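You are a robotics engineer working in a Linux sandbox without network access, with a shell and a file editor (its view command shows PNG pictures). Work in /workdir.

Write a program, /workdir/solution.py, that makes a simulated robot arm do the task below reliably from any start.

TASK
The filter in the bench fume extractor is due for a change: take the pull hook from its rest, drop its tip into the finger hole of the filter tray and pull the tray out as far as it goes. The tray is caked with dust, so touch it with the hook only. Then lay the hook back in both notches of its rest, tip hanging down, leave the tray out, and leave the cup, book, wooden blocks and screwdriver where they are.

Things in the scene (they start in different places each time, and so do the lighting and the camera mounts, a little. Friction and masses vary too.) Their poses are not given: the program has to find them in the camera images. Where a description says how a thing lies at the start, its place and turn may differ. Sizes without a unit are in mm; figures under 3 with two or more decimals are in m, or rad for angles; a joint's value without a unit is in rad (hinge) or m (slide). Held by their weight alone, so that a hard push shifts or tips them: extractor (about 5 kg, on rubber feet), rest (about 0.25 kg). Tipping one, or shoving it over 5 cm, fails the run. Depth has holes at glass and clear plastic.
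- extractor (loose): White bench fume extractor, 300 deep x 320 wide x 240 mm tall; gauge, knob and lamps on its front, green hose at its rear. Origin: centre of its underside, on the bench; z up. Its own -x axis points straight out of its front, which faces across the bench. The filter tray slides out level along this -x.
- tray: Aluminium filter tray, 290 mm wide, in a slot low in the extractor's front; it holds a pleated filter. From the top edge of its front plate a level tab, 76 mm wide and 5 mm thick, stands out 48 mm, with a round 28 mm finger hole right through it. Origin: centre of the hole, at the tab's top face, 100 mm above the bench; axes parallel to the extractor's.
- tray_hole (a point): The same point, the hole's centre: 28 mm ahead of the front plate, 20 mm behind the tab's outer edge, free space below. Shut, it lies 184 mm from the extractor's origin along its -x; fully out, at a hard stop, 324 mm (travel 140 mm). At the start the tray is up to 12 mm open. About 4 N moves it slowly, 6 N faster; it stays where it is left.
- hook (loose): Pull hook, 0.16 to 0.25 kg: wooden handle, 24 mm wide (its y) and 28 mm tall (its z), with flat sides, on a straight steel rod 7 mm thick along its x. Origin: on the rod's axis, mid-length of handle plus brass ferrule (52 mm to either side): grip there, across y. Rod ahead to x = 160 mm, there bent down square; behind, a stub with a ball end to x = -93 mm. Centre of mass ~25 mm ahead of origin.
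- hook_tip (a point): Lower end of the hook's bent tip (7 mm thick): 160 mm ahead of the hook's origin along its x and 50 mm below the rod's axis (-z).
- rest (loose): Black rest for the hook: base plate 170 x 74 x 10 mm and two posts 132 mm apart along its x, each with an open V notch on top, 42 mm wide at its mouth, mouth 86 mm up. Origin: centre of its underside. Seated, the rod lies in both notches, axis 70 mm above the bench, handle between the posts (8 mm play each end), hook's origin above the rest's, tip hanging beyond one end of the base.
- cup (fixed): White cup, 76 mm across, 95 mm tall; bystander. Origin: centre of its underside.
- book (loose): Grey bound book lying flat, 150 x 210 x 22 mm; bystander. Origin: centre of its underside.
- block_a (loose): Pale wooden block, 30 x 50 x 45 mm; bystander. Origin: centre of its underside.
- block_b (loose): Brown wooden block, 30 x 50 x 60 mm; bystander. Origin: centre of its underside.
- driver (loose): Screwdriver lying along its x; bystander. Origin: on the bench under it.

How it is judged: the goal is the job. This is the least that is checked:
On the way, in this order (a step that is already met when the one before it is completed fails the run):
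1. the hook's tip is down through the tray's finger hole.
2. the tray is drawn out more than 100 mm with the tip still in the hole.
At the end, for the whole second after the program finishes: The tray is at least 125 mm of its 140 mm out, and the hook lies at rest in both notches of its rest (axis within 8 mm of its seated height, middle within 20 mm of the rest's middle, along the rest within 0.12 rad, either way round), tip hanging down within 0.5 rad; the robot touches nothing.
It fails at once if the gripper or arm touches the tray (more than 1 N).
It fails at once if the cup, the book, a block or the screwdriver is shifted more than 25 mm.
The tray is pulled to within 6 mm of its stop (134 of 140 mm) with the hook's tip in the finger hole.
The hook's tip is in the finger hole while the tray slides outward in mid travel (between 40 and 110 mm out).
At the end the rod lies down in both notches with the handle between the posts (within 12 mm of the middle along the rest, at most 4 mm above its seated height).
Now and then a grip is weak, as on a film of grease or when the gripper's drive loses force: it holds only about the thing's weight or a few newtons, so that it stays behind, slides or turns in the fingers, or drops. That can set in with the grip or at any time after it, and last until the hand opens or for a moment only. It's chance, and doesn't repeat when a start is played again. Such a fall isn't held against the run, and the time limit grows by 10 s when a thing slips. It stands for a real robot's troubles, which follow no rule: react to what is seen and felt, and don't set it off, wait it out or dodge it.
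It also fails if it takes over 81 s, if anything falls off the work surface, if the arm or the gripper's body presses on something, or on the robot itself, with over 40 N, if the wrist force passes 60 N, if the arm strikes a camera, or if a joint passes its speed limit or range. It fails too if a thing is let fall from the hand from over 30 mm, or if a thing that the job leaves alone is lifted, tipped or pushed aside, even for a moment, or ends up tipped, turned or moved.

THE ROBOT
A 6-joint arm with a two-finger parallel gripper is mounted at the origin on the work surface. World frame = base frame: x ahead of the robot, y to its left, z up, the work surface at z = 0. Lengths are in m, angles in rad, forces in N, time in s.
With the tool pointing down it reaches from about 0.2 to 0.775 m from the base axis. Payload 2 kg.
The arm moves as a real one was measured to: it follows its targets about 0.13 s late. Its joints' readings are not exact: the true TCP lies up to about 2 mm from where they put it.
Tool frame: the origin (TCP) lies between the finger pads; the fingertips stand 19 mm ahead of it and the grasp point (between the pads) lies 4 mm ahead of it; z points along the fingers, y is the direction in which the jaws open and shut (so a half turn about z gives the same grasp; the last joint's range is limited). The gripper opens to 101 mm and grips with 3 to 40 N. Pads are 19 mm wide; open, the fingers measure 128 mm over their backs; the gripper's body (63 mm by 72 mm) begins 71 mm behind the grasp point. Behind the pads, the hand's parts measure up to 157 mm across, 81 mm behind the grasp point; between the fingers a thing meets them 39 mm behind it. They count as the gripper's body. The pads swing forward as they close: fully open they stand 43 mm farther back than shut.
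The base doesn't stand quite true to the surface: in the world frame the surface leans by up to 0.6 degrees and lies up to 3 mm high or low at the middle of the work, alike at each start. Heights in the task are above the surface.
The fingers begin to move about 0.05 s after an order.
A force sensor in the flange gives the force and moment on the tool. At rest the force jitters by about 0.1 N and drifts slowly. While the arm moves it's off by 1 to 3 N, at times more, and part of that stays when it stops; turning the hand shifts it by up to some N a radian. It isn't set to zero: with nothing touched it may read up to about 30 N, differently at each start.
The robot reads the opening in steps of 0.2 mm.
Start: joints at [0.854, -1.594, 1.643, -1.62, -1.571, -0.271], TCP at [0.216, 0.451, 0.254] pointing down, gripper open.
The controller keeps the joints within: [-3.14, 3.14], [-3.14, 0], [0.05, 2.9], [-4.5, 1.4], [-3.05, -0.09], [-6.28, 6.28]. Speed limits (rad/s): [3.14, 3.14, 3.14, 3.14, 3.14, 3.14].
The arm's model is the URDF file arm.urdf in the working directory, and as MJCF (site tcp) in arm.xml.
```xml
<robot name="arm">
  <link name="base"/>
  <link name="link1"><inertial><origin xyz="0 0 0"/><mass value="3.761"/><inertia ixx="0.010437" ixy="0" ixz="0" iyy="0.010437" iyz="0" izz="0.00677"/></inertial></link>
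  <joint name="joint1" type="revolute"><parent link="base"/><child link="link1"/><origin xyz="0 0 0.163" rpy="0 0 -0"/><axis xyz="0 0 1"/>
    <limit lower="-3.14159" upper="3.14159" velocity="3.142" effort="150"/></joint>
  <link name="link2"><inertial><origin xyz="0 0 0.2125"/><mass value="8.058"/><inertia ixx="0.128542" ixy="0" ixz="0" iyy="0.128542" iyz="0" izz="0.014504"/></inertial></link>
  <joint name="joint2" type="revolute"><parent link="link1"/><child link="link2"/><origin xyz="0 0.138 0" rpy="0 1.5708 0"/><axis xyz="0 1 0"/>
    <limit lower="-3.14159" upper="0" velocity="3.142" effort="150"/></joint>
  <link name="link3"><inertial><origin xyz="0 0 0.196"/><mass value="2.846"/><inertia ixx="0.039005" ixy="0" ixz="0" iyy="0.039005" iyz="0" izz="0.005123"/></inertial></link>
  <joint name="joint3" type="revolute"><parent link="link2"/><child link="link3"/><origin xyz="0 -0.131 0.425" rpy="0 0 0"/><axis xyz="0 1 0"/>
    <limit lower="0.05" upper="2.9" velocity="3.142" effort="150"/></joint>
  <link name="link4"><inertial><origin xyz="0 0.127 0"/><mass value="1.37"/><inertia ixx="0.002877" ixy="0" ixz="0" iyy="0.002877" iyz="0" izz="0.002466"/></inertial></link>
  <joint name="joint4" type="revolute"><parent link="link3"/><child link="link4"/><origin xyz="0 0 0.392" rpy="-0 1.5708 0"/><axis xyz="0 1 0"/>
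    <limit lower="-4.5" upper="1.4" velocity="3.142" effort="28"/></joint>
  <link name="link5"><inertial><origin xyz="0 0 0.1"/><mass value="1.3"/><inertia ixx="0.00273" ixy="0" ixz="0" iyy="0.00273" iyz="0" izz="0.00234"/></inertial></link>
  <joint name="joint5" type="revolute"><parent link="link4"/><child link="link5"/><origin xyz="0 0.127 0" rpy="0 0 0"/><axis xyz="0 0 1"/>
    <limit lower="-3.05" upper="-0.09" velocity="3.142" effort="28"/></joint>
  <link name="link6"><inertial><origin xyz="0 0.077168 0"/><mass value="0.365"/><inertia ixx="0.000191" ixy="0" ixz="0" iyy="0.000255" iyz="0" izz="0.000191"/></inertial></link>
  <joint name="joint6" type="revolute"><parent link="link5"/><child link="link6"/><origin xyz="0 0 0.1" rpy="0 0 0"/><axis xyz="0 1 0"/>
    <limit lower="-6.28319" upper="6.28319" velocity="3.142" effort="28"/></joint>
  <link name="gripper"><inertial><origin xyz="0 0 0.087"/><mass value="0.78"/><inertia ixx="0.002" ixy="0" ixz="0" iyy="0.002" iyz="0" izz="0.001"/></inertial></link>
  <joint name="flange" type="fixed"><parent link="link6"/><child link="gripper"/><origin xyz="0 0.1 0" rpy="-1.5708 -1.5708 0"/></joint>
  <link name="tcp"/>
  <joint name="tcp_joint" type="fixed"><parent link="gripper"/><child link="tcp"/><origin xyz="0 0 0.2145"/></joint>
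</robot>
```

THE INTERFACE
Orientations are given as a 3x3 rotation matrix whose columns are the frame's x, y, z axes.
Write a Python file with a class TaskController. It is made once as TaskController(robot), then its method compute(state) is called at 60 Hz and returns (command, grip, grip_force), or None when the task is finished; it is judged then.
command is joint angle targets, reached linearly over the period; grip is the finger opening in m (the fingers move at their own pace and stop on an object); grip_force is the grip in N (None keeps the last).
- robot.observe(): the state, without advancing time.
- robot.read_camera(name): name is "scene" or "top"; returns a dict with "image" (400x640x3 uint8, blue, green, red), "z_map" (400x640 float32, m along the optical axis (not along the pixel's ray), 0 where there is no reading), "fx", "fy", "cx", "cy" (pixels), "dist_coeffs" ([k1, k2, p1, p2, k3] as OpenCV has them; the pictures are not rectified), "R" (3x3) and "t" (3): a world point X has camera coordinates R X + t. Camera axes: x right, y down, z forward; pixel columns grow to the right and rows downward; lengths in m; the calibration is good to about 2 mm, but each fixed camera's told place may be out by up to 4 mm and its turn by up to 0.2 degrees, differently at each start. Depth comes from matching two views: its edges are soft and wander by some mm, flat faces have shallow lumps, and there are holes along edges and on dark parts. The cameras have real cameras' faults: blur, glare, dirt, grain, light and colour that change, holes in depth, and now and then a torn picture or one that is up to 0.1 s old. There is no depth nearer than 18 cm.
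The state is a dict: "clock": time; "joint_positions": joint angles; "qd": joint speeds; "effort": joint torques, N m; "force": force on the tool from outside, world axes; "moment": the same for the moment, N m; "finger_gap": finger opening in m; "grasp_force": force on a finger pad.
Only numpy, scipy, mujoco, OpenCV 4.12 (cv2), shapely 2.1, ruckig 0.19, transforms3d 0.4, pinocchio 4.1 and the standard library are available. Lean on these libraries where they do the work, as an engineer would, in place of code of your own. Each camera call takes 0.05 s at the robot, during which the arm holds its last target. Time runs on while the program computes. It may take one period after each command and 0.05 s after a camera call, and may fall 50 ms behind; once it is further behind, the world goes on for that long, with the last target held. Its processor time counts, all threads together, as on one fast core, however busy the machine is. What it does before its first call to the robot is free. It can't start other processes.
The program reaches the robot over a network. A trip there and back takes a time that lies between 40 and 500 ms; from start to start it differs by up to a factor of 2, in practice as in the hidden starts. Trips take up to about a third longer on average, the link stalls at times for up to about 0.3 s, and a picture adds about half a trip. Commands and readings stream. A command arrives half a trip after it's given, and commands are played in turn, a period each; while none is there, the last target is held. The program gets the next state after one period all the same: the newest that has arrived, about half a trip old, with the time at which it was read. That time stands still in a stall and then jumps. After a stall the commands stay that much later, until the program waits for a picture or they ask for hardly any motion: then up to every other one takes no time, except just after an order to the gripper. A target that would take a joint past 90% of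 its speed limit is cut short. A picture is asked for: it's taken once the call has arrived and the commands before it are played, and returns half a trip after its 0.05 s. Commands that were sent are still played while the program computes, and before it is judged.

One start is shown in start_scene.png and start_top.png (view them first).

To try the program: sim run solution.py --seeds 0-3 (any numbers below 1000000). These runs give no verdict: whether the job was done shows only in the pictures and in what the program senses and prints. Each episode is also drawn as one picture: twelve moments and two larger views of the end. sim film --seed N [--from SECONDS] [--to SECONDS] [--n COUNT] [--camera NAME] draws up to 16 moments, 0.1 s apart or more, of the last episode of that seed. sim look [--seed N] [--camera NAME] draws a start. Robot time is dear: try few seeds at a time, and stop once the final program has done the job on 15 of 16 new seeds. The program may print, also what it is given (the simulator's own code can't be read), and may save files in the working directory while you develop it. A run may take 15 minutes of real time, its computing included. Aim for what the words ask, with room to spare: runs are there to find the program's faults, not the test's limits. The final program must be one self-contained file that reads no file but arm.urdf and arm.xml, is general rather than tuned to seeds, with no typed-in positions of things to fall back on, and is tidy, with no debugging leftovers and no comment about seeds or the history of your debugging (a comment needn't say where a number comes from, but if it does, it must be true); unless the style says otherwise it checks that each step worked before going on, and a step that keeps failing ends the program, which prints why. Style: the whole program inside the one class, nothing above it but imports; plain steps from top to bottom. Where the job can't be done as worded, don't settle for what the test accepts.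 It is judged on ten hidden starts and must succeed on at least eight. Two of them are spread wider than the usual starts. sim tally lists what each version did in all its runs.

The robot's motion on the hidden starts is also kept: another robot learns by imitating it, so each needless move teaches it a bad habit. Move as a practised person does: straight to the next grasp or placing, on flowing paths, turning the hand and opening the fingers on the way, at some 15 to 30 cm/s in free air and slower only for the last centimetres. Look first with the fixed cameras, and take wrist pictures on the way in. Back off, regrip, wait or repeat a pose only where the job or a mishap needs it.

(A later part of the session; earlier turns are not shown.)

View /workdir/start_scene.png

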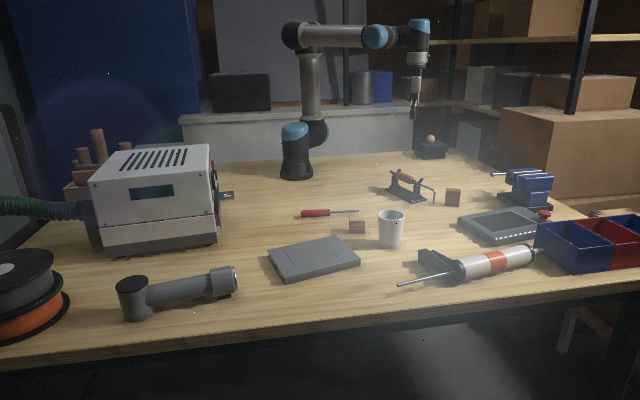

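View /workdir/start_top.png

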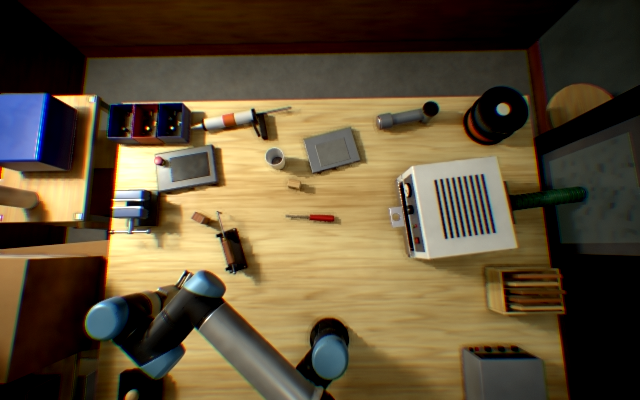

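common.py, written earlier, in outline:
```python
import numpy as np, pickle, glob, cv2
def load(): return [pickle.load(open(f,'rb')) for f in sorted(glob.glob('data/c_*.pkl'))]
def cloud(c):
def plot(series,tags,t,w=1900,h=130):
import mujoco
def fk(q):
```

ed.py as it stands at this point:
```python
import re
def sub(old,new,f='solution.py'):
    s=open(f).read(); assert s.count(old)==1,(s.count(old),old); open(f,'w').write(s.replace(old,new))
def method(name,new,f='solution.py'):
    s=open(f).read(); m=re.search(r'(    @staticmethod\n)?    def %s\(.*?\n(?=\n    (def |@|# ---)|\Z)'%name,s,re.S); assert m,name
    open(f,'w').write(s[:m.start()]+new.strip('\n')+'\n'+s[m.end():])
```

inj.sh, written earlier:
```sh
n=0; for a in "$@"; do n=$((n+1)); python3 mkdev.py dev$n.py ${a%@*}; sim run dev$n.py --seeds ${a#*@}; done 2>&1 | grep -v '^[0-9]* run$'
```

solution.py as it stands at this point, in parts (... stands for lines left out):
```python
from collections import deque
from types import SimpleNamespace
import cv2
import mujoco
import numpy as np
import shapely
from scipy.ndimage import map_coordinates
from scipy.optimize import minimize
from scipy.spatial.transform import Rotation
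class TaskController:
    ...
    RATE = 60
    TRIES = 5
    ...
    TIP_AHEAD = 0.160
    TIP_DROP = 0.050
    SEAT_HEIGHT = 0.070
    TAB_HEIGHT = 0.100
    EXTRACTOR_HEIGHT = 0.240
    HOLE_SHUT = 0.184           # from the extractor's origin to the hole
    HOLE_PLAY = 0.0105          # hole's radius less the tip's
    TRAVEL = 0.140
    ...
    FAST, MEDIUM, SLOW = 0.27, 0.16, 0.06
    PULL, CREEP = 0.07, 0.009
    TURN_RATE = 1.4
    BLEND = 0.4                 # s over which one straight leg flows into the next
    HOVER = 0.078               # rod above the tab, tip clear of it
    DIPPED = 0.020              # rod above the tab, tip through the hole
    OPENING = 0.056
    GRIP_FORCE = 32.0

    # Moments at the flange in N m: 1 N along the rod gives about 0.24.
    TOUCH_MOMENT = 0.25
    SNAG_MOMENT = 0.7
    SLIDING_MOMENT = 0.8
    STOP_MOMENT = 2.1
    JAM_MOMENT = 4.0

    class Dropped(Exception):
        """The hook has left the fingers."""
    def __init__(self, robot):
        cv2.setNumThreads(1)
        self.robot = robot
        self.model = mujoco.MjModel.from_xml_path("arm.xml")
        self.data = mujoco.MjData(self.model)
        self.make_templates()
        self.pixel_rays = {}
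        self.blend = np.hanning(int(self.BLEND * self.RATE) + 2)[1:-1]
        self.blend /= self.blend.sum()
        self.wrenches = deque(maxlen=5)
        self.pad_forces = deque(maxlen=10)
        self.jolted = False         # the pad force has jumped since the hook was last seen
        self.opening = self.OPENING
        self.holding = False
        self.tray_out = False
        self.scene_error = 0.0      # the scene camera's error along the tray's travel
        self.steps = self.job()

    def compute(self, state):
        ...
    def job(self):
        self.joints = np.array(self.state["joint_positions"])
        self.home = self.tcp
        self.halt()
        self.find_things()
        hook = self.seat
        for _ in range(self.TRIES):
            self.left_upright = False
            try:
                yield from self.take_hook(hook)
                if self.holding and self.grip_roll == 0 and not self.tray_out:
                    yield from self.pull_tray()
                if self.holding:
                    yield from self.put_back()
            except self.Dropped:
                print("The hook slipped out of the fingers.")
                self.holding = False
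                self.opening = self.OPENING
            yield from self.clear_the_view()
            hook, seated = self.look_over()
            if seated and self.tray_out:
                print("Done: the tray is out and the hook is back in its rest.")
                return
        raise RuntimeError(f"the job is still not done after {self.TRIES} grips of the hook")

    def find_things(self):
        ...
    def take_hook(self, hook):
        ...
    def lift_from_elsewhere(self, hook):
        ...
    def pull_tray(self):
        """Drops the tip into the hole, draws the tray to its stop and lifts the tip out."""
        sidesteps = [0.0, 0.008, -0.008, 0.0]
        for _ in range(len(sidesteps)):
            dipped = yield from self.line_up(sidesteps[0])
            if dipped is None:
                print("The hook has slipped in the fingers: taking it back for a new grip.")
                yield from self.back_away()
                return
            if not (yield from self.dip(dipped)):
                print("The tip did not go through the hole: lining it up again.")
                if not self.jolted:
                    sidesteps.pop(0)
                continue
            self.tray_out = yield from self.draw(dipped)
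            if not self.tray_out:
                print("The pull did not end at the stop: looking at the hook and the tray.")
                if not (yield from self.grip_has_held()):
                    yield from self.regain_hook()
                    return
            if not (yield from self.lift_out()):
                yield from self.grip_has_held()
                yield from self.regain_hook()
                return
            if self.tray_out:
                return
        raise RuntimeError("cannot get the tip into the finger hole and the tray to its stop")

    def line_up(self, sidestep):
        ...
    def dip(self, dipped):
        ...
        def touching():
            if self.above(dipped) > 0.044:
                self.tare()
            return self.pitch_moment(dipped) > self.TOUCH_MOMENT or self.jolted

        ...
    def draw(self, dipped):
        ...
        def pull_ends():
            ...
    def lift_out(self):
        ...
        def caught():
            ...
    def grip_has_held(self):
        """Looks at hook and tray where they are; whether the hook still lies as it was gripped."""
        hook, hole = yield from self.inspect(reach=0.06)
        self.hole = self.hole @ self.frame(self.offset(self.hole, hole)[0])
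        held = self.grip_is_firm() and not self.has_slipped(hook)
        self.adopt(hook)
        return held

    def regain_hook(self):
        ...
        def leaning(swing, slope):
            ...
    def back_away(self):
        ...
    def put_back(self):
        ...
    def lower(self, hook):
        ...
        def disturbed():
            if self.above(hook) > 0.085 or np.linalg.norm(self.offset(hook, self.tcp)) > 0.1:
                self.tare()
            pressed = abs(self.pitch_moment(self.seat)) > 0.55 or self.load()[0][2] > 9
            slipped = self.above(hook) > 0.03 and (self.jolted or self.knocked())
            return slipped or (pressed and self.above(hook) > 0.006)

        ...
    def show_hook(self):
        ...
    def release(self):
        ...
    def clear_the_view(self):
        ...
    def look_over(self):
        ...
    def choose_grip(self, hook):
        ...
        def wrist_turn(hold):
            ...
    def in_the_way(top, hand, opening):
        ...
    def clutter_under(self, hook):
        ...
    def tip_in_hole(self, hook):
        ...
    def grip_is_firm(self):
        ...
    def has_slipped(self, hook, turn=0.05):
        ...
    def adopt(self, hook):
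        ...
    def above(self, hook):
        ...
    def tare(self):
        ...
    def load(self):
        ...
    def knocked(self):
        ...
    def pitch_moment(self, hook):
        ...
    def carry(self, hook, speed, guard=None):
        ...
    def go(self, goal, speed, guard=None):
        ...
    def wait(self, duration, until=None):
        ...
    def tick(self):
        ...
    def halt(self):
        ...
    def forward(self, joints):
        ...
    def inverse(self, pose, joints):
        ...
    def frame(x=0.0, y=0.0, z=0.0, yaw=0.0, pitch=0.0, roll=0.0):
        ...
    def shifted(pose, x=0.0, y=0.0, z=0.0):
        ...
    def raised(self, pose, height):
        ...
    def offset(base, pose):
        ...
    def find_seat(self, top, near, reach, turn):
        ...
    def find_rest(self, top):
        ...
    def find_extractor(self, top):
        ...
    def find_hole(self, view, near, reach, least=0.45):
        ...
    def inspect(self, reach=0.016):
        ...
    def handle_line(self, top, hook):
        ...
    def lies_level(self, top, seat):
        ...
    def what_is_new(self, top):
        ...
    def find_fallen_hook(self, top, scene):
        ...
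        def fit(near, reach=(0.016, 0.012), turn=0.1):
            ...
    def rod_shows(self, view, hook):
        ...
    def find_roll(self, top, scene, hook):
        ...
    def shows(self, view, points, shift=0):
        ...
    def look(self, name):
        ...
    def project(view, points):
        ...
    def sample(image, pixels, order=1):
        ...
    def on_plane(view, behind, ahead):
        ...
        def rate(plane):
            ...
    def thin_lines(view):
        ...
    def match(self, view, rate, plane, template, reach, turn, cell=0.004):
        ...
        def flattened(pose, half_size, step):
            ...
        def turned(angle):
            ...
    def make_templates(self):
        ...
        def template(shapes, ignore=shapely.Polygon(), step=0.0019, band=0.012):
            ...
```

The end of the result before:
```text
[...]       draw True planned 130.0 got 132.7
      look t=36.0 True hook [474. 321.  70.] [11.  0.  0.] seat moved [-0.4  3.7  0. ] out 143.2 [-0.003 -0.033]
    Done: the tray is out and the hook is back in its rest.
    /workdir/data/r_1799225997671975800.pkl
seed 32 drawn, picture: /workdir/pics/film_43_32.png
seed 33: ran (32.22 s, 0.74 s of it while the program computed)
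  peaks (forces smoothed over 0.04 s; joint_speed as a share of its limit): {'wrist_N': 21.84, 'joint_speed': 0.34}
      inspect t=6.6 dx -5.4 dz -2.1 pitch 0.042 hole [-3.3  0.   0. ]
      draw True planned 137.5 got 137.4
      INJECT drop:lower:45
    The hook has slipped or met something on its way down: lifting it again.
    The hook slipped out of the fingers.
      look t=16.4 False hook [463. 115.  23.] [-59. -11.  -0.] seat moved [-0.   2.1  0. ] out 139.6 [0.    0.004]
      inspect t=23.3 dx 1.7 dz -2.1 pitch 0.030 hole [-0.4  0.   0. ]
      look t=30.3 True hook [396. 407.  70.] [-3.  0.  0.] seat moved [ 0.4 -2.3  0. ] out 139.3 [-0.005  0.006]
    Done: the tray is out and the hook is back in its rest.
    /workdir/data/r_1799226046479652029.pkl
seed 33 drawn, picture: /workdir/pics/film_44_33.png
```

```bash
cd /workdir; python3 - <<'E'
from common import *
L=pickle.load(open('data/r_1799225997671975800.pkl','rb'))['log']
i=[l[0] for l in L].index('dip'); M0=None
for l in L[i+20:i+125:3]:
    T=fk(l[1]['joint_positions']); M=l[1]['moment']@T[:3,:3]; F=l[1]['force']@T[:3,:3]
    if M0 is None: M0,F0=M,F
    print(l[0],round(T[2,3],4),round(l[1]['grasp_force'],2),M-M0,(F-F0).round(1))
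print()
for f in sorted(glob.glob('data/r_*')):
    L=pickle.load(open(f,'rb'))['log']; K=[l for l in L[:600] if l[0]=='dip']; T=[fk(l[1]['joint_positions']) for l in K]
    M=np.array([l[1]['moment']@t[:3,:3] for l,t in zip(K,T)])[:,1]; z=np.array([t[2,3] for t in T]); k=np.argmax(z<.166)
    from scipy.ndimage import median_filter
    m=median_filter(M,5); print(np.round([(m[k:]-m[k-2]).min(),(m[k:]-m[k-2]).max(),z[-1]],3),end=' ')
E
```

```text
dip 0.1798 28.49 [0. 0. 0.] [0. 0. 0.]
dip 0.1797 28.49 [-0.0014 -0.0014 -0.0011] [-0.3  0.  -0.1]
dip 0.1794 28.48 [-0.0038 -0.0115  0.0048] [ 0.2  0.4 -0.3]
dip 0.1786 28.48 [-0.0053 -0.0209  0.0049] [-0.2  0.8 -0.1]
dip 0.1772 28.48 [ 0.0061 -0.0414 -0.0085] [-0.7  0.5  0.3]
dip 0.1751 28.48 [ 0.0039 -0.0379 -0.0047] [ 0.7 -0.1  0.2]
dip 0.1728 28.49 [ 0.0154 -0.0408 -0.0079] [0.7 0.2 1.4]
dip 0.1697 28.49 [-0.0009 -0.0115  0.0005] [-0.1 -0.2 -0.2]
dip 0.1658 28.49 [-0.0125  0.0135 -0.02  ] [ 1.2 -0.5  0.2]
dip 0.1625 28.49 [-0.0089  0.0127 -0.0252] [ 1.1 -0.9  0.1]
dip 0.1592 28.49 [-0.0031  0.0086 -0.007 ] [0.4 0.2 0. ]
dip 0.1561 28.47 [-0.0142 -0.0026 -0.0047] [ 0.8  0.4 -0.8]
dip 0.1532 28.86 [ 0.1046  0.1714 -0.046 ] [ 0.   0.7 -3.6]
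dip 0.1508 28.87 [ 0.1276  0.1125 -0.056 ] [-0.4  0.1 -2.8]
dip 0.1474 28.86 [ 0.0608  0.0739 -0.0231] [-0.2 -0.2 -2.1]
dip 0.1444 28.86 [ 0.0283  0.1103 -0.0358] [-0.1 -0.7 -2.1]
dip 0.1415 28.87 [ 0.0239  0.1123 -0.0275] [ 0.2 -0.3 -2.3]
dip 0.139 28.89 [ 0.0021  0.1137 -0.0174] [ 0.2 -0.6 -2.7]
draw 0.1356 28.92 [-0.0058  0.1422 -0.0126] [-1.1 -0.6 -3. ]
draw 0.1327 28.94 [ 0.013   0.1763 -0.011 ] [-0.5 -1.1 -3. ]
draw 0.1297 28.97 [ 0.0115  0.1492 -0.0088] [-1.   0.  -2.4]
draw 0.1269 28.99 [ 0.0217  0.1676 -0.004 ] [-0.9  0.3 -2.2]
draw 0.1242 29.01 [ 0.0167  0.2006 -0.0218] [-0.6 -1.  -2.4]
draw 0.1219 29.04 [ 0.0158  0.2366 -0.0228] [-0.4 -0.1 -2. ]
draw 0.1202 29.06 [ 0.0417  0.2735 -0.0207] [-0.1  0.1 -2.6]
draw 0.1189 29.06 [ 0.0351  0.3674 -0.0209] [ 0.1  0.2 -2.6]
draw 0.1182 29.07 [ 0.0237  0.6975 -0.0213] [ 1.5 -0.1 -2.4]
draw 0.1179 29.06 [-0.0131  0.7704 -0.0136] [ 1.3  0.2 -2.8]
draw 0.1177 29.07 [-0.0045  0.8905 -0.0036] [ 2.1  0.1 -2.1]
draw 0.1176 29.07 [0.0044 0.9795 0.0088] [ 2.6  0.4 -2.2]
draw 0.1176 29.07 [-0.0047  1.036  -0.0143] [ 3.1  0.9 -3. ]
draw 0.1176 29.07 [ 0.0028  1.0427 -0.0084] [ 2.5 -0.5 -2.1]
draw 0.1175 29.07 [ 0.0012  1.0024 -0.0136] [ 1.8  0.8 -1.9]
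draw 0.1175 28.83 [-0.051   0.5099  0.0227] [ 1.1  0.4 -0.8]
draw 0.1174 28.92 [-0.0394  0.9729 -0.0012] [ 2.2  0.4 -1.1]

[0.    0.025 0.14 ] [-0.03   0.     0.142] [-0.028  0.005  0.141] [-0.018 -0.002  0.14 ] [-0.01   0.004  0.145] 
Traceback (most recent call last):
  File "<stdin>", line 11, in <module>
IndexError: too many indices for array: array is 1-dimensional, but 2 were indexed
```

```bash
cd /workdir; python3 - <<'E'
from common import *
for f in sorted(glob.glob('data/r_*')):
    L=pickle.load(open(f,'rb'))['log']; tags=[l[0] for l in L]
    if 'dip' not in tags: continue
    i=tags.index('dip'); j=i+tags[i:].index('draw'); K=L[i-5:j]; T=[fk(l[1]['joint_positions']) for l in K]
    W=np.array([np.r_[l[1]['moment']@t[:3,1]*np.sign(-t[1,0]),l[1]['force'][2],l[1]['grasp_force']] for l,t in zip(K,T)]); z=np.array([t[2,3] for t in T])
    m=np.array([np.median(W[max(0,n-4):n+1],0) for n in range(len(W))]); k=np.argmax(z<z[-1]+.024); d=m[k:]-m[k-1]
    print(f[-12:-4],d.max(0),np.minimum(d[:,0]/.06,d[:,1]/1.2).max().round(2), np.ptp([l[1]['grasp_force'] for l in L[j:j+200]]).round(2))
E
```

```text
67050635 [0.0253 0.014  0.0002] 0.01 0.89
79879922 [-0.0027  0.3236  0.0004] -0.04 0.39
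81420825 [0.0016 0.7544 0.0005] 0.03 0.27
44744383 [-0.002  -0.024   0.0003] -0.03 0.47
45803500 [ 0.009  -0.0322  0.    ] -0.03 0.0
88844807 [0.0381 0.0421 0.0004] 0.02 0.26
52108441 [0.0067 0.7444 0.0005] 0.1 24.45
09350507 [-0.0188  0.2576  0.    ] -0.31 0.0
21648975 [-0.0031  0.8666  0.001 ] -0.05 28.29
18489952 [0.0126 0.2122 0.0003] 0.09 0.33
66920332 [-0.009   0.6809  0.0002] -0.15 0.52
40886669 [0.0353 0.916  0.0002] 0.55 0.65
56105461 [0.0037 0.8266 0.    ] 0.06 0.26
41155025 [0.0265 0.9977 0.0008] 0.44 0.22
55845015 [0.0064 0.0939 0.0001] -0.04 0.37
85615348 [0.0155 0.0589 0.0003] -0.12 0.72
16875074 [ 0.0103 -0.2703  0.0004] -0.23 0.32
51991466 [0.0189 0.6086 0.0004] 0.22 0.15
71757733 [0.0185 0.1005 0.0006] 0.0 0.17
12235528 [-0.0056  0.4051  0.0009] -0.16 0.4
46648267 [0.0002 0.7454 0.0005] 0.0 0.09
62072763 [0.0014 0.4055 0.0004] 0.02 28.49
24288468 [0.0348 0.6579 0.001 ] 0.31 0.15
71975800 [0.1145 3.6291 0.4024] 1.91 0.41
79652029 [0.0133 0.2967 0.0008] 0.13 0.23
```

```bash
cd /workdir; python3 - <<'E'
from ed import *
sub("""            return self.pitch_moment(dipped) > self.TOUCH_MOMENT or self.jolted
""","""            moment, lift = self.pitch_moment(dipped), self.load()[0][2]
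            return (moment > self.TOUCH_MOMENT and lift > self.TOUCH_FORCE) or self.jolted
""")
sub("""    # Moments at the flange in N m: 1 N along the rod gives about 0.24.
    TOUCH_MOMENT = 0.25
""","""    # Loads at the flange, in N and N m; a pull of 1 N along the rod gives about 0.24 N m.
    TOUCH_FORCE = 1.2
    TOUCH_MOMENT = 0.065
    SEATING_FORCE = 9.0
    SEATING_MOMENT = 0.55
""")
sub("pressed = abs(self.pitch_moment(self.seat)) > 0.55 or self.load()[0][2] > 9","""pressed = (abs(self.pitch_moment(self.seat)) > self.SEATING_MOMENT
                       or self.load()[0][2] > self.SEATING_FORCE)""")
sub("""        sidesteps = [0.0, 0.008, -0.008, 0.0]
        for _ in range(len(sidesteps)):
            dipped = yield from self.line_up(sidesteps[0])""","""        for _ in range(self.TRIES):
            dipped = yield from self.line_up(self.sidesteps[0])""")
sub("sidesteps.pop(0)","self.sidesteps.rotate(-1)")
sub("        self.tray_out = False\n","        self.tray_out = False\n        self.sidesteps = deque([0.0, 0.009, -0.009])\n")
sub("""                yield from self.grip_has_held()
                yield from self.regain_hook()
                return
""","""                if not (yield from self.grip_has_held()):
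                    yield from self.regain_hook()
                    return
                yield from self.go(self.raised(self.aim, 0.2), self.MEDIUM)
""")
sub("""        self.hole = self.hole @ self.frame(self.offset(self.hole, hole)[0])
""","""        out = np.clip(-self.offset(self.shut, hole)[0], 0, self.TRAVEL)
        self.hole = self.shut @ self.frame(-out)
""")
sub("""                print("Done: the tray is out and the hook is back in its rest.")
""","""                out = -1000 * self.offset(self.shut, self.hole)[0]
                print(f"Done: the tray is seen {out:.0f} mm out and the hook is back in its rest.")
""")
E
cat solution.py; awk 'length>105' solution.py | wc -l
```

```bash
cd /workdir; bash inj.sh drop:take_hook:190@30 brief:line_up:10@31 miss:x:0@32 grease:line_up:10@34 | grep -v printed
```

```text
from collections import deque
from types import SimpleNamespace

import cv2
import mujoco
import numpy as np
import shapely
from scipy.ndimage import map_coordinates
from scipy.optimize import minimize
from scipy.spatial.transform import Rotation


class TaskController:
    """Pulls the extractor's filter tray out with the hook and lays the hook back in its rest.

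    Poses are 4x4 matrices in the world frame; lengths are in m and angles in rad. The steps
    are generators: each `yield` sends one command to the robot.
    """

    RATE = 60
    TRIES = 5

    # Sizes of the things.
    TIP_AHEAD = 0.160
    TIP_DROP = 0.050
    SEAT_HEIGHT = 0.070
    TAB_HEIGHT = 0.100
    EXTRACTOR_HEIGHT = 0.240
    HOLE_SHUT = 0.184           # from the extractor's origin to the hole
    HOLE_PLAY = 0.0105          # hole's radius less the tip's
    TRAVEL = 0.140

    # Motion.
    FAST, MEDIUM, SLOW = 0.27, 0.16, 0.06
    PULL, CREEP = 0.07, 0.009
    TURN_RATE = 1.4
    BLEND = 0.4                 # s over which one straight leg flows into the next
    HOVER = 0.078               # rod above the tab, tip clear of it
    DIPPED = 0.020              # rod above the tab, tip through the hole
    OPENING = 0.056
    GRIP_FORCE = 32.0

    # Loads at the flange, in N and N m; a pull of 1 N along the rod gives about 0.24 N m.
    TOUCH_FORCE = 1.2
    TOUCH_MOMENT = 0.065
    SEATING_FORCE = 9.0
    SEATING_MOMENT = 0.55
    SNAG_MOMENT = 0.7
    SLIDING_MOMENT = 0.8
    STOP_MOMENT = 2.1
    JAM_MOMENT = 4.0

    class Dropped(Exception):
        """The hook has left the fingers."""

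    def __init__(self, robot):
        cv2.setNumThreads(1)
        self.robot = robot
        self.model = mujoco.MjModel.from_xml_path("arm.xml")
        self.data = mujoco.MjData(self.model)
        self.make_templates()
        self.pixel_rays = {}
        self.blend = np.hanning(int(self.BLEND * self.RATE) + 2)[1:-1]
        self.blend /= self.blend.sum()
        self.wrenches = deque(maxlen=5)
        self.pad_forces = deque(maxlen=10)
        self.jolted = False         # the pad force has jumped since the hook was last seen
        self.opening = self.OPENING
        self.holding = False
        self.tray_out = False
        self.sidesteps = deque([0.0, 0.009, -0.009])
        self.scene_error = 0.0      # the scene camera's error along the tray's travel
        self.steps = self.job()

    def compute(self, state):
        self.state = state
        self.tcp = self.forward(state["joint_positions"])
        self.wrenches.append(np.array([state["force"], state["moment"]]) @ self.tcp[:3, :3])
        self.pad_forces.append(state["grasp_force"])
        self.jolted |= np.ptp(self.pad_forces) > 1.5
        try:
            next(self.steps)
        except StopIteration:
            return None
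        except RuntimeError as reason:
            print(f"Stopped: {reason}.")
            return None
        return self.joints, self.opening, self.GRIP_FORCE

    # ------------------------------------------------------------------ the job

    def job(self):
        self.joints = np.array(self.state["joint_positions"])
        self.home = self.tcp
        self.halt()
        self.find_things()
        hook = self.seat
        for _ in range(self.TRIES):
            self.left_upright = False
            try:
                yield from self.take_hook(hook)
                if self.holding and self.grip_roll == 0 and not self.tray_out:
                    yield from self.pull_tray()
                if self.holding:
                    yield from self.put_back()
            except self.Dropped:
                print("The hook slipped out of the fingers.")
                self.holding = False
                self.opening = self.OPENING
            yield from self.clear_the_view()
            hook, seated = self.look_over()
            if seated and self.tray_out:
                out = -1000 * self.offset(self.shut, self.hole)[0]
                print(f"Done: the tray is seen {out:.0f} mm out and the hook is back in its rest.")
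                return
        raise RuntimeError(f"the job is still not done after {self.TRIES} grips of the hook")

    def find_things(self):
        """Finds the hook in its rest, the extractor and the finger hole from above."""
        for _ in range(8):
            top = self.look("top")
            seat = self.find_seat(top, self.frame(0.45, 0, self.SEAT_HEIGHT), (0.35, 0.7), np.pi)
            extractor = self.find_extractor(top)
            if seat is None or extractor is None:
                continue
            self.shut = extractor @ self.frame(-self.HOLE_SHUT, 0, self.TAB_HEIGHT)
            hole = self.find_hole(top, self.shut, 0.02)
            if hole is None:
                continue
            ajar = np.clip(-self.offset(self.shut, hole)[0], 0.002, 0.010)
            self.shut = hole @ self.frame(ajar)
            self.seat, self.hole = seat, hole
            self.first_top, self.first_seat = top, seat
            self.top = None
            return
        raise RuntimeError("cannot find the hook in its rest, the extractor or the finger hole")

    def take_hook(self, hook):
        """Grips the handle and lifts the hook clear; `holding` tells whether that worked."""
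        opening = self.choose_grip(hook)
        hand = hook @ self.hold
        self.opening = opening
        yield from self.go(self.raised(hand @ self.frame(z=-0.10), 0.17), self.FAST)
        yield from self.go(hand @ self.frame(z=-0.025), self.MEDIUM)
        yield from self.go(hand, self.SLOW * 1.3)
        yield from self.wait(0.6 * self.BLEND)
        for _ in range(2):
            self.opening = 0.0
            yield from self.wait(1.0, until=self.grip_is_firm)
            if self.grip_is_firm():
                break
            print("The grip is not firm: opening again.")
            self.opening = opening
            yield from self.wait(1.0, until=lambda: self.state["finger_gap"] > opening - 0.005)
        else:
            yield from self.go(hand @ self.frame(z=-0.08), self.MEDIUM)
            return
        self.holding = True

        if np.linalg.norm(self.offset(self.seat, hook)) < 1e-6:
            self.hold_known_by = "rest"
            yield from self.go(self.shifted(hand, z=0.02), self.SLOW * 1.5)
            self.jolted = False
            yield from self.go(self.raised(hand, 0.225), self.FAST)
        else:
            self.hold_known_by = None
            yield from self.lift_from_elsewhere(hook)

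    def lift_from_elsewhere(self, hook):
        """Lifts a fallen hook out of the hole, or from under the tab, to where it can be turned."""
        if self.tip_in_hole(hook):
            yield from self.carry(hook @ self.frame(0.004, 0, 0.04), self.SLOW)
            yield from self.carry(self.raised(hook, 0.17), self.MEDIUM)
            return
        ends = [self.offset(self.hole, hook @ self.frame(x)) for x in (-0.093, self.TIP_AHEAD)]
        under = max([x + 0.035 for x, y, z in ends if abs(y) < 0.17 and z < -0.015] + [0])
        hook = self.shifted(hook, z=0.03)
        yield from self.carry(hook, self.SLOW * 1.5)
        hook = self.shifted(hook, *(-under * self.hole[:3, 0]))
        yield from self.carry(hook, self.SLOW * 1.5)
        near_extractor = self.offset(self.shut, hook)[0] > -0.17
        yield from self.carry(self.raised(hook, 0.31 if near_extractor else 0.225), self.FAST)

    def pull_tray(self):
        """Drops the tip into the hole, draws the tray to its stop and lifts the tip out."""
        for _ in range(self.TRIES):
            dipped = yield from self.line_up(self.sidesteps[0])
            if dipped is None:
                print("The hook has slipped in the fingers: taking it back for a new grip.")
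                yield from self.back_away()
                return
            if not (yield from self.dip(dipped)):
                print("The tip did not go through the hole: lining it up again.")
                if not self.jolted:
                    self.sidesteps.rotate(-1)
                continue
            self.tray_out = yield from self.draw(dipped)
            if not self.tray_out:
                print("The pull did not end at the stop: looking at the hook and the tray.")
                if not (yield from self.grip_has_held()):
                    yield from self.regain_hook()
                    return
            if not (yield from self.lift_out()):
                if not (yield from self.grip_has_held()):
                    yield from self.regain_hook()
                    return
                yield from self.go(self.raised(self.aim, 0.2), self.MEDIUM)
            if self.tray_out:
                return
        raise RuntimeError("cannot get the tip into the finger hole and the tray to its stop")

    def line_up(self, sidestep):
        """Brings the tip over the hole; returns the pose to lower the hook to, or None after a slip."""
        hover = self.hole @ self.frame(-self.TIP_AHEAD - 0.004, sidestep, self.HOVER)
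        if np.linalg.norm(self.offset(hover @ self.hold, self.aim)) > 0.07:
            yield from self.carry(hover @ self.frame(-0.02, 0, 0.012), self.FAST)
        yield from self.carry(hover, self.MEDIUM * 0.7)
        hook, hole = yield from self.inspect()
        give_up = self.has_slipped(hook, turn=0.2) or not self.grip_is_firm()
        if give_up or self.has_slipped(hook) or self.hold_known_by != "rest":
            self.adopt(hook)
        if give_up:
            return None
        # Hook and hole were seen in one picture, so the camera's own error cancels.
        error = self.offset(self.aim @ np.linalg.inv(self.hold), hook)
        self.scene_error += error[0]
        along, _, up = self.offset(self.hole, hole) - error
        return self.hole @ self.frame(along - self.TIP_AHEAD, sidestep, self.DIPPED + up)

    def dip(self, dipped):
        """Lowers the tip through the hole; backs up and returns False on a touch or a slip."""
        self.tare()

        def touching():
            if self.above(dipped) > 0.044:
                self.tare()
            moment, lift = self.pitch_moment(dipped), self.load()[0][2]
            return (moment > self.TOUCH_MOMENT and lift > self.TOUCH_FORCE) or self.jolted

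        blocked = ((yield from self.carry(dipped @ self.frame(z=0.042), self.SLOW * 1.3, touching))
                   or (yield from self.carry(dipped, self.SLOW, touching)))
        if not blocked:
            yield from self.wait(1.0, until=lambda: touching() or self.above(dipped) < 0.02)
        if blocked or touching():
            self.halt()
            yield from self.carry(dipped @ self.frame(z=self.HOVER - self.DIPPED), self.SLOW * 1.5)
            return False
        return True

    def draw(self, dipped):
        """Pulls the tray out; True once its stop is felt where it should be."""
        stroke = self.TRAVEL + self.offset(self.shut, self.hole)[0] + self.HOLE_PLAY
        start = (dipped @ self.hold)[:3, 3]
        felt = SimpleNamespace(out=0.0, unloaded=0.0, stop=False)

        def pull_ends():
            out = (start - self.tcp[:3, 3]) @ dipped[:3, 0]
            moment = self.pitch_moment(dipped)
            pulling = 2 * self.HOLE_PLAY < out < stroke - 0.015
            if pulling and moment < self.SLIDING_MOMENT:
                felt.unloaded += out - felt.out
            else:
                felt.unloaded = 0.0
            felt.out = out
            felt.stop = moment > self.STOP_MOMENT and abs(out - stroke) < 0.014
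            return felt.stop or felt.unloaded > 0.005 or moment > self.JAM_MOMENT or self.jolted

        for distance, speed in ((stroke - 0.006, self.PULL), (stroke + 0.018, self.CREEP)):
            if (yield from self.carry(dipped @ self.frame(-distance), speed, pull_ends)):
                break
        out = min((start - self.aim[:3, 3]) @ dipped[:3, 0], stroke)
        self.hole = self.hole @ self.frame(min(0.0, self.HOLE_PLAY - out))
        return felt.stop

    def lift_out(self):
        """Eases the tip off the hole's edge and lifts it out; False if it stays caught or slips."""
        hook = self.aim @ np.linalg.inv(self.hold) @ self.frame(0.012, 0, 0.002)

        def caught():
            snagged = self.above(hook) > 0.012 and self.pitch_moment(hook) > self.SNAG_MOMENT
            return snagged or self.jolted

        return not ((yield from self.carry(hook, self.SLOW, caught))
                    or (yield from self.carry(hook @ self.frame(z=0.085), self.MEDIUM * 0.8, caught)))

    def grip_has_held(self):
        """Looks at hook and tray where they are; whether the hook still lies as it was gripped."""
        hook, hole = yield from self.inspect(reach=0.06)
        out = np.clip(-self.offset(self.shut, hole)[0], 0, self.TRAVEL)
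        self.hole = self.shut @ self.frame(-out)
        held = self.grip_is_firm() and not self.has_slipped(hook)
        self.adopt(hook)
        return held

    def regain_hook(self):
        """After a slip at the tray: with its tip in the hole, the hook is hung from the tab."""
        print("The grip has given way at the tray.")
        if not self.tip_in_hole(self.aim @ np.linalg.inv(self.hold)):
            yield from self.back_away()
            return

        def leaning(swing, slope):
            edge = self.hole @ self.frame(yaw=swing) @ self.frame(-0.020, 0, 0.005, pitch=-slope)
            return edge @ self.frame(-0.145)

        swing = min((0, 0.15, -0.15, 0.3, -0.3, 0.45, -0.45),
                    key=lambda swing: self.clutter_under(leaning(swing, 0.41)) // 3)
        for slope in (0, 0.2, 0.41):
            yield from self.go(self.raised(leaning(swing, slope) @ self.hold, 0.024), self.SLOW * 1.3)
        yield from self.wait(self.BLEND)
        yield from self.release()

    def back_away(self):
        """Takes a hook that may hang low away from the tab and up."""
        yield from self.go(self.shifted(self.aim, *(-0.03 * self.hole[:3, 0])), self.MEDIUM * 0.7)
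        yield from self.go(self.raised(self.aim, 0.24), self.MEDIUM)

    def put_back(self):
        """Lays the hook in the notches; one gripped on its side is rolled part of the way down."""
        lean = -np.sign(self.grip_roll) * self.seat[:3, 1]
        limit = 0.66 if lean @ (self.shut - self.seat)[:3, 3] > 0 else 0.9
        roll = np.clip(self.grip_roll, -limit, limit) - self.grip_roll
        nudge = 0.0
        for _ in range(3):
            if self.hold_known_by is None:
                yield from self.show_hook()
            if self.hold[0, 3] < -0.048:
                raise RuntimeError("the hook has slid too far in the fingers to be laid in its rest")
            if (yield from self.lower(self.seat @ self.frame(nudge, 0, 0.0015, roll=roll))):
                self.left_upright = roll == 0
                yield from self.release()
                return
            print("The hook has slipped or met something on its way down: lifting it again.")
            if self.hold_known_by == "camera" and self.above(self.seat) < 0.03:
< truncated lines 335-626 >
...e(scene, 0.05, 0.035)
            score, seen = self.match(scene, lambda plane: near_plane(plane) * ~gripper,
                                     plane @ self.frame(yaw=-0.5), self.side_template, (0.08, 0.08), 1.0)
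            if score > 0.25:
                break
            yield from self.tick()
        else:
            raise RuntimeError("cannot see the hook in the fingers")
        self.jolted = False
        hook = seen @ self.frame(roll=-np.pi / 2 - self.grip_roll)
        error = self.scene_error * self.hole[:3, 0]
        hole = self.find_hole(scene, self.hole, reach, least=0.28)
        if hole is None:
            return self.shifted(hook, *-error), self.hole
        # So shallow a view tells little about the hole's distance: use only its line of sight.
        sight = hole[:3, 3] - scene.eye
        stretch = (self.hole - hole)[:3, 3] @ hole[:3, 1] / (sight @ hole[:3, 1])
        hole = self.shifted(hole, *(stretch * sight))
        error[2] = hole[2, 3] - self.TAB_HEIGHT
        return self.shifted(hook, *-error), self.shifted(hole, *-error)

    def handle_line(self, top, hook):
        """How far the handle lies above the given pose, and its upward slope; None if unseen."""
        x, y, z = ((top.points[top.height > 0.01] - hook[:3, 3]) @ hook[:3, :3]).T
        stations = np.linspace(-0.036, 0.024, 5)
        slices = [z[(abs(x - at) < 0.009) & (abs(y) < 0.012) & (abs(z) < 0.07)] for at in stations]
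        tops = [(at, np.percentile(heights, 70)) for at, heights in zip(stations, slices)
                if len(heights) > 5]
        if len(tops) < 3:
            return None
        slope, rise = np.polyfit(*np.array(tops).T, 1)
        return rise - 0.013, np.arctan(slope)

    def lies_level(self, top, seat):
        line = self.handle_line(top, seat)
        return line is not None and abs(line[0]) < 0.008 and abs(line[1]) < 0.15

    def what_is_new(self, top):
        """Rates each pixel from -1 to 1 for showing something that was not there at the start."""
        first, seat = self.first_top, self.first_seat
        grow = np.ones((3, 3), np.uint8)
        x, y, _ = np.moveaxis((first.points - seat[:3, 3]) @ seat[:3, :3], -1, 0)
        vacated = (x > -0.11) & (x < 0.18) & (abs(y) < 0.05)
        ground = cv2.dilate(cv2.medianBlur(np.where(vacated, 0, first.height), 3), grow)
        old_lines = cv2.dilate(np.where(vacated, -1, self.thin_lines(first)), grow)
        new = np.clip((top.height - ground - 0.011) / 0.006, -1, 1)
        new = np.maximum(new, np.minimum(self.thin_lines(top), -old_lines))
        new[top.depth == 0] = np.maximum(new[top.depth == 0], -0.3)
        x, y, z = np.moveaxis((top.points - self.hole[:3, 3]) @ self.hole[:3, :3], -1, 0)
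        tray = (((x > 0.02) & (abs(y) < 0.16)) | ((x > -0.026) & (abs(y) < 0.044))) & (z < 0.006)
        new[tray | (top.height > 0.2)] = -0.3
        return new

    def find_fallen_hook(self, top, scene):
        """The hook's pose wherever it has come to lie, or None."""
        new = self.what_is_new(top)

        def fit(near, reach=(0.016, 0.012), turn=0.1):
            return self.match(top, lambda _: new, near, self.hook_template, reach, turn)

        score, hook = fit(self.frame(0.5, 0.1, 0.04), (0.35, 0.5), np.pi)
        # The match gives the line of sight to the handle; the depth on that line gives its place.
        sight = (hook[:3, 3] - top.eye) / np.linalg.norm(hook[:3, 3] - top.eye)
        rays = top.points[(new > 0.5) & (top.depth > 0)] - top.eye
        rays = rays[np.linalg.norm(np.cross(rays, sight), axis=1) < 0.015]
        if score < 0.3 or len(rays) < 5:
            return None
        hook[:3, 3] = top.eye + sight * (np.median(rays @ sight) + 0.011)
        for _ in range(2):
            line = self.handle_line(top, hook)
            if line is None:
                return None
            _, hook = fit(hook @ self.frame(z=line[0], pitch=-line[1]))

        to_hole = (self.hole - hook)[:3, 3]
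        distance, heading = np.hypot(*to_hole[:2]), np.arctan2(to_hole[1], to_hole[0])
        askew = np.sin(heading - np.arctan2(hook[1, 0], hook[0, 0]))
        if 0.125 < distance < 0.175 and abs(askew) < 0.12 and hook[2, 3] > 0.028:
            slope = np.arcsin(np.clip((to_hole[2] + 0.006) / self.TIP_AHEAD, -1, 1))
            elbow = self.frame(*self.hole[:2, 3], self.TAB_HEIGHT + 0.009, yaw=heading)
            return elbow @ self.frame(-0.008, pitch=-slope) @ self.frame(-self.TIP_AHEAD)

        _, hook = max((fit(hook @ self.frame(yaw=yaw)) for yaw in (0, np.pi)),
                      key=lambda found: 5 * found[0] + self.rod_shows(top, found[1]))
        pitch = -np.arcsin(hook[2, 0]) if hook[2, 3] > 0.017 else 0.0
        hook = self.frame(*hook[:2, 3], max(hook[2, 3], 0.012), np.arctan2(hook[1, 0], hook[0, 0]), pitch)
        roll = self.find_roll(top, scene, hook)
        square = np.round(roll / (np.pi / 2)) * np.pi / 2
        return hook @ self.frame(roll=square if abs(roll - square) < 0.45 else roll)

    def rod_shows(self, view, hook):
        """Rates from -1 to 1 how well the rod is seen ahead of the handle."""
        rod = np.outer(np.linspace(0.105, 0.155, 15), hook[:3, 0]) + hook[:3, 3]
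        return max(self.shows(view, rod + y * hook[:3, 1]).mean() for y in np.linspace(-0.006, 0.006, 5))

    def find_roll(self, top, scene, hook):
        """The turn about the rod at which the bent tip shows in both pictures."""
        rolls = np.radians(np.arange(-180, 180, 5))
        reach = np.linspace(0.014, self.TIP_DROP, 10)
        tips = np.stack([np.full((len(rolls), len(reach)), self.TIP_AHEAD),
                         np.outer(np.sin(rolls), reach), -np.outer(np.cos(rolls), reach)], -1)
        tips = tips @ hook[:3, :3].T + hook[:3, 3]
        rod = np.outer(np.linspace(0.09, self.TIP_AHEAD, 15), hook[:3, 0]) + hook[:3, 3]
        scores = np.where(tips[:, -1, 2] < -0.015, -np.inf, -1.2 * abs(rolls))
        for view, slack in ((top, 2), (scene, 4)):
            # Only pixels off the rod itself tell about the tip, and each of them counts once.
            tip_pixels, rod_pixels = self.project(view, tips), self.project(view, rod)
            off_rod = np.linalg.norm(tip_pixels[:, :, None] - rod_pixels, axis=-1).min(-1) > 2.5
            weight = off_rod * np.linalg.norm(tip_pixels[:, 1:2] - tip_pixels[:, :1], axis=-1)
            shifts = np.mgrid[-slack:slack + 1, -slack:slack + 1].reshape(2, -1).T
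            scores += np.max([(self.shows(view, tips, shift) * weight).sum(1)
                              + self.shows(view, rod, shift).sum() - 2 * shift @ shift / slack ** 2
                              for shift in shifts], axis=0)
        roll = rolls[np.argmax(scores)]
        return roll if abs(roll) > 0.3 else 0.0

    def shows(self, view, points, shift=0):
        """Rates from -1 to 1 whether a thin rod is seen at each point; 0 where it is hidden."""
        pixels = self.project(view, points) + shift
        depth = self.sample(view.depth, pixels, order=0)
        distance = (points - view.eye) @ view.rotation[2]
        height = np.maximum(points[..., 2], 0.005)
        to_bench = np.minimum(distance * height / (view.eye[2] - height), 0.08)
        by_depth = np.where(depth == 0, 0.5, np.clip(3.2 - 5 * (depth - distance) / to_bench, -1, 1))
        by_colour = self.sample(self.thin_lines(view), pixels)
        trust_depth = np.clip((height - 0.015) / 0.03, 0, 0.75)
        hidden = (depth > 0) & (depth < distance - 0.035)
        return (trust_depth * by_depth + (1 - trust_depth) * by_colour) * ~hidden

    # ------------------------------------------------------------------ pictures

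    def look(self, name):
        """Takes a picture, with its depth scaled so that the bench lies at height zero."""
        shot = self.robot.read_camera(name)
        view = SimpleNamespace(
            image=shot["image"], rotation=np.array(shot["R"]), distortion=np.array(shot["dist_coeffs"]),
            lens=np.array([[shot["fx"], 0, shot["cx"]], [0, shot["fy"], shot["cy"]], [0, 0, 1]]))
        view.lines = None
        view.eye = -view.rotation.T @ shot["t"]
        if name not in self.pixel_rays:
            rows, columns = shot["z_map"].shape
            pixels = np.mgrid[:columns, :rows].T.reshape(-1, 1, 2).astype(np.float32)
            flat = cv2.undistortPoints(pixels, view.lens, view.distortion).reshape(rows, columns, 2)
            self.pixel_rays[name] = np.dstack([flat, np.ones((rows, columns), np.float32)])
        rays = self.pixel_rays[name] @ view.rotation.astype(np.float32)

        bench = (rays[::4, ::4] * shot["z_map"][::4, ::4, None] + view.eye).reshape(-1, 3)
        bench = bench[(abs(bench[:, 2]) < 0.03) & (bench[:, 0] > 0.15) & (np.hypot(*bench.T[:2]) < 0.9)]
        terms = np.c_[bench[:, 0] - 0.5, bench[:, 1], np.ones(len(bench))]
        keep = np.ones(len(bench), bool)
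        for tolerance in (0.02, 0.012, 0.008, 0.006):
            plane = np.linalg.lstsq(terms[keep], bench[keep, 2], rcond=None)[0]
            keep = abs(bench[:, 2] - terms @ plane) < tolerance
        view.depth = shot["z_map"] * np.float32(view.eye[2] / (view.eye[2] - plane[2]))
        view.points = rays * view.depth[..., None] + view.eye.astype(np.float32)
        x, y, z = np.moveaxis(view.points, -1, 0)
        view.height = ((z - plane[0] * (x - 0.5) - plane[1] * y) * (view.depth > 0)).astype(np.float32)
        return view

    @staticmethod
    def project(view, points):
        """Pixel columns and rows of world points."""
        x, y, z = np.moveaxis((points - view.eye) @ view.rotation.T, -1, 0)
        x, y = x / z, y / z
        k1, k2, p1, p2, k3 = view.distortion
        r2 = x * x + y * y
        radial = 1 + r2 * (k1 + r2 * (k2 + r2 * k3))
        bent = np.stack([x * radial + 2 * p1 * x * y + p2 * (r2 + 2 * x * x),
                         y * radial + 2 * p2 * x * y + p1 * (r2 + 2 * y * y)], -1)
        return bent * view.lens.diagonal()[:2] + view.lens[:2, 2]

    @staticmethod
    def sample(image, pixels, order=1):
        return map_coordinates(image, [pixels[..., 1], pixels[..., 0]], order=order)

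    @staticmethod
    def on_plane(view, behind, ahead):
        """Rates each pixel for a plane: 1 on it, -1 seen through it, 0 hidden or without depth."""
        def rate(plane):
            normal = plane[:3, 2] * np.sign((view.eye - plane[:3, 3]) @ plane[:3, 2])
            height = view.points @ normal.astype(np.float32) - np.float32(plane[:3, 3] @ normal)
            rating = np.clip((height + behind) / (0.4 * behind), -1, 1)
            return rating * ((view.depth > 0) & (height < ahead))
        return rate

    @staticmethod
    def thin_lines(view):
        """Rates each pixel from -1 to 1 for being on something thin, unlike what is round it."""
        if view.lines is None:
            smooth = cv2.GaussianBlur(view.image, (0, 0), 0.6)
            contrast = np.linalg.norm(np.log((smooth + np.float32(15))
                                             / (cv2.medianBlur(smooth, 9) + np.float32(15))), axis=-1)
            grain = np.median(contrast[(view.depth > 0) & (abs(view.height) < 0.005)])
            view.lines = np.clip(contrast / (2.5 * grain + 0.05) - 1, -1, 1)
        return view.lines

    def match(self, view, rate, plane, template, reach, turn, cell=0.004):
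        """Fits an outline in the plane's x and y, within reach and turn; returns score and pose."""
        points, weights = template
        rating = rate(plane).astype(np.float32)
        radius = np.linalg.norm(points, axis=1).max()

        def flattened(pose, half_size, step):
            nx, ny = (np.array(half_size) / step).astype(int)
            y, x = np.mgrid[-ny:ny + 1, -nx:nx + 1] * step
            world = x[..., None] * pose[:3, 0] + y[..., None] * pose[:3, 1] + pose[:3, 3]
            pixels = self.project(view, world).astype(np.float32)
            return cv2.remap(rating, pixels, None, cv2.INTER_LINEAR), np.array([nx, ny])

        def turned(angle):
            return points @ np.array([[np.cos(angle), np.sin(angle)], [-np.sin(angle), np.cos(angle)]])

        pad = int(radius / cell) + 2
        flat, middle = flattened(plane, np.array(reach) + pad * cell, cell)
        best = (-np.inf,)
        for angle in np.linspace(-turn, turn, 2 * int(np.ceil(turn / 0.09)) + 1):
            kernel = np.zeros((2 * pad + 1, 2 * pad + 1), np.float32)
            column, row = (np.rint(turned(angle) / cell).astype(int) + pad).T
            np.add.at(kernel, (row, column), weights)
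            _, score, _, where = cv2.minMaxLoc(cv2.matchTemplate(flat, kernel, cv2.TM_CCORR))
            best = max(best, (score, *((np.array(where) + pad - middle) * cell), angle))
        pose = plane @ self.frame(best[1], best[2], yaw=best[3])

        step = cell / 3
        flat, middle = flattened(pose, abs(points).max(0) + 0.025, step)
        flat = cv2.GaussianBlur(flat, (0, 0), 0.002 / step)
        lever = (turn > 0) / radius
        fit = minimize(lambda p: -weights @ self.sample(flat, (turned(p[2] * lever) + p[:2]) / step + middle),
                       np.zeros(3), method="Nelder-Mead",
                       options=dict(initial_simplex=np.eye(4, 3) * 0.004, xatol=2e-4, fatol=1e-3))
        return -fit.fun, pose @ self.frame(*fit.x[:2], yaw=fit.x[2] * lever)

    def make_templates(self):
        """Outlines as points with weights: positive inside, negative in a band outside."""
        def template(shapes, ignore=shapely.Polygon(), step=0.0019, band=0.012):
            shape = shapely.union_all(shapes)
            region = shape.buffer(band) - shape.buffer(-1.5 * band) - ignore
            count = int(np.abs(region.bounds).max() / step) + 1
            points = np.mgrid[-count:count + 1, -count:count + 1].reshape(2, -1).T * step
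            points = points[shapely.contains_xy(region, *points.T)]
            inside = shapely.contains_xy(shape, *points.T)
            return points, np.where(inside, 0.5 / inside.sum(), -0.5 / (~inside).sum())

        box = shapely.box
        rod = box(-0.093, -0.005, 0.164, 0.005)
        ferrule = box(0.040, -0.009, 0.052, 0.009)
        handle = box(-0.052, -0.0125, 0.042, 0.0125)
        posts = [box(x - 0.005, -0.026, x + 0.005, 0.026) for x in (-0.066, 0.066)]
        tab = box(-0.020, -0.038, 0.040, 0.038) - shapely.Point(0, 0).buffer(0.014)
        self.seated_template = template([rod, handle, *posts])
        self.posts_template = template(posts)
        self.hook_template = template([rod, ferrule, handle])
        self.side_template = template([rod, ferrule, box(-0.052, -0.016, 0.042, 0.016),
                                       box(0.155, -self.TIP_DROP, 0.165, 0)])
        self.tab_template = template([tab], ignore=box(0.020, -1, 1, 1))
        # From above, the top strip of the extractor's front shows as a part of its top.
        self.extractor_template = template([box(-0.158, -0.16, 0.15, 0.16)], step=0.0037)
3
```

```text
seed 30: ran (25.43 s, 0.57 s of it while the program computed)
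  peaks (forces smoothed over 0.04 s; joint_speed as a share of its limit): {'wrist_N': 20.86, 'joint_speed': 0.32}
      INJECT drop:take_hook:190
    The hook slipped out of the fingers.
      look t=6.4 True hook [495. 271.  70.] [-2.  0.  0.] seat moved [-1.5 -4.1  0. ] out 9.7 [-0.002  0.011]
      inspect t=12.9 dx 5.0 dz -4.5 pitch 0.003 hole [-3.9 -0.  -0. ]
      draw True planned 130.3 got 127.5
      look t=23.5 True hook [496. 267.  70.] [-2.  0.  0.] seat moved [ 0.5 -4.2  0. ] out 137.2 [-0.003 -0.019]
    Done: the tray is seen 137 mm out and the hook is back in its rest.
    /workdir/data/r_1799226126569644912.pkl
seed 30 drawn, picture: /workdir/pics/film_45_30.png
seed 31: ran (19.07 s, 0.4 s of it while the program computed)
  peaks (forces smoothed over 0.04 s; joint_speed as a share of its limit): {'wrist_N': 25.66, 'joint_speed': 0.35}
      INJECT brief:line_up:10
      inspect t=5.7 dx -1.1 dz -5.5 pitch 0.068 hole [ 3.4  0.  -0. ]
      draw True planned 130.8 got 131.6
      look t=17.2 True hook [354. 403.  70.] [-1.  0.  0.] seat moved [-0.9  0.2  0. ] out 140.0 [-0.002  0.029]
    Done: the tray is seen 140 mm out and the hook is back in its rest.
    /workdir/data/r_1799226156318829452.pkl
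seed 31 drawn, picture: /workdir/pics/film_46_31.png
seed 32: ran (25.19 s, 0.53 s of it while the program computed)
  peaks (forces smoothed over 0.04 s; joint_speed as a share of its limit): {'wrist_N': 19.37, 'joint_speed': 0.35}
    The hook slipped out of the fingers.
      look t=5.8 True hook [475. 317.  70.] [13.  0.  0.] seat moved [1.  3.9 0. ] out 9.9 [-0.002  0.007]
      inspect t=12.3 dx -1.2 dz -1.4 pitch 0.010 hole [ 1.7 -0.   0. ]
      draw True planned 130.1 got 130.1
      look t=23.3 True hook [476. 322.  70.] [11.  0.  0.] seat moved [1.9 4.8 0. ] out 143.2 [-0.002  0.058]
    Done: the tray is seen 143 mm out and the hook is back in its rest.
    /workdir/data/r_1799226203618671354.pkl
seed 32 drawn, picture: /workdir/pics/film_47_32.png
seed 34: ran (18.16 s, 0.38 s of it while the program computed)
  peaks (forces smoothed over 0.04 s; joint_speed as a share of its limit): {'wrist_N': 9.92, 'joint_speed': 0.39}
      INJECT grease:line_up:10
      inspect t=5.8 dx 4.7 dz 0.4 pitch 0.044 hole [-2.6 -0.   0. ]
      draw True planned 132.0 got 128.0
      look t=16.1 True hook [361. 214.  70.] [13.  0.  0.] seat moved [ 0.3 -1.6  0. ] out 141.4 [-0.003  0.023]
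    Done: the tray is seen 141 mm out and the hook is back in its rest.
    /workdir/data/r_1799226234203049238.pkl
seed 34 drawn, picture: /workdir/pics/film_48_34.png
```

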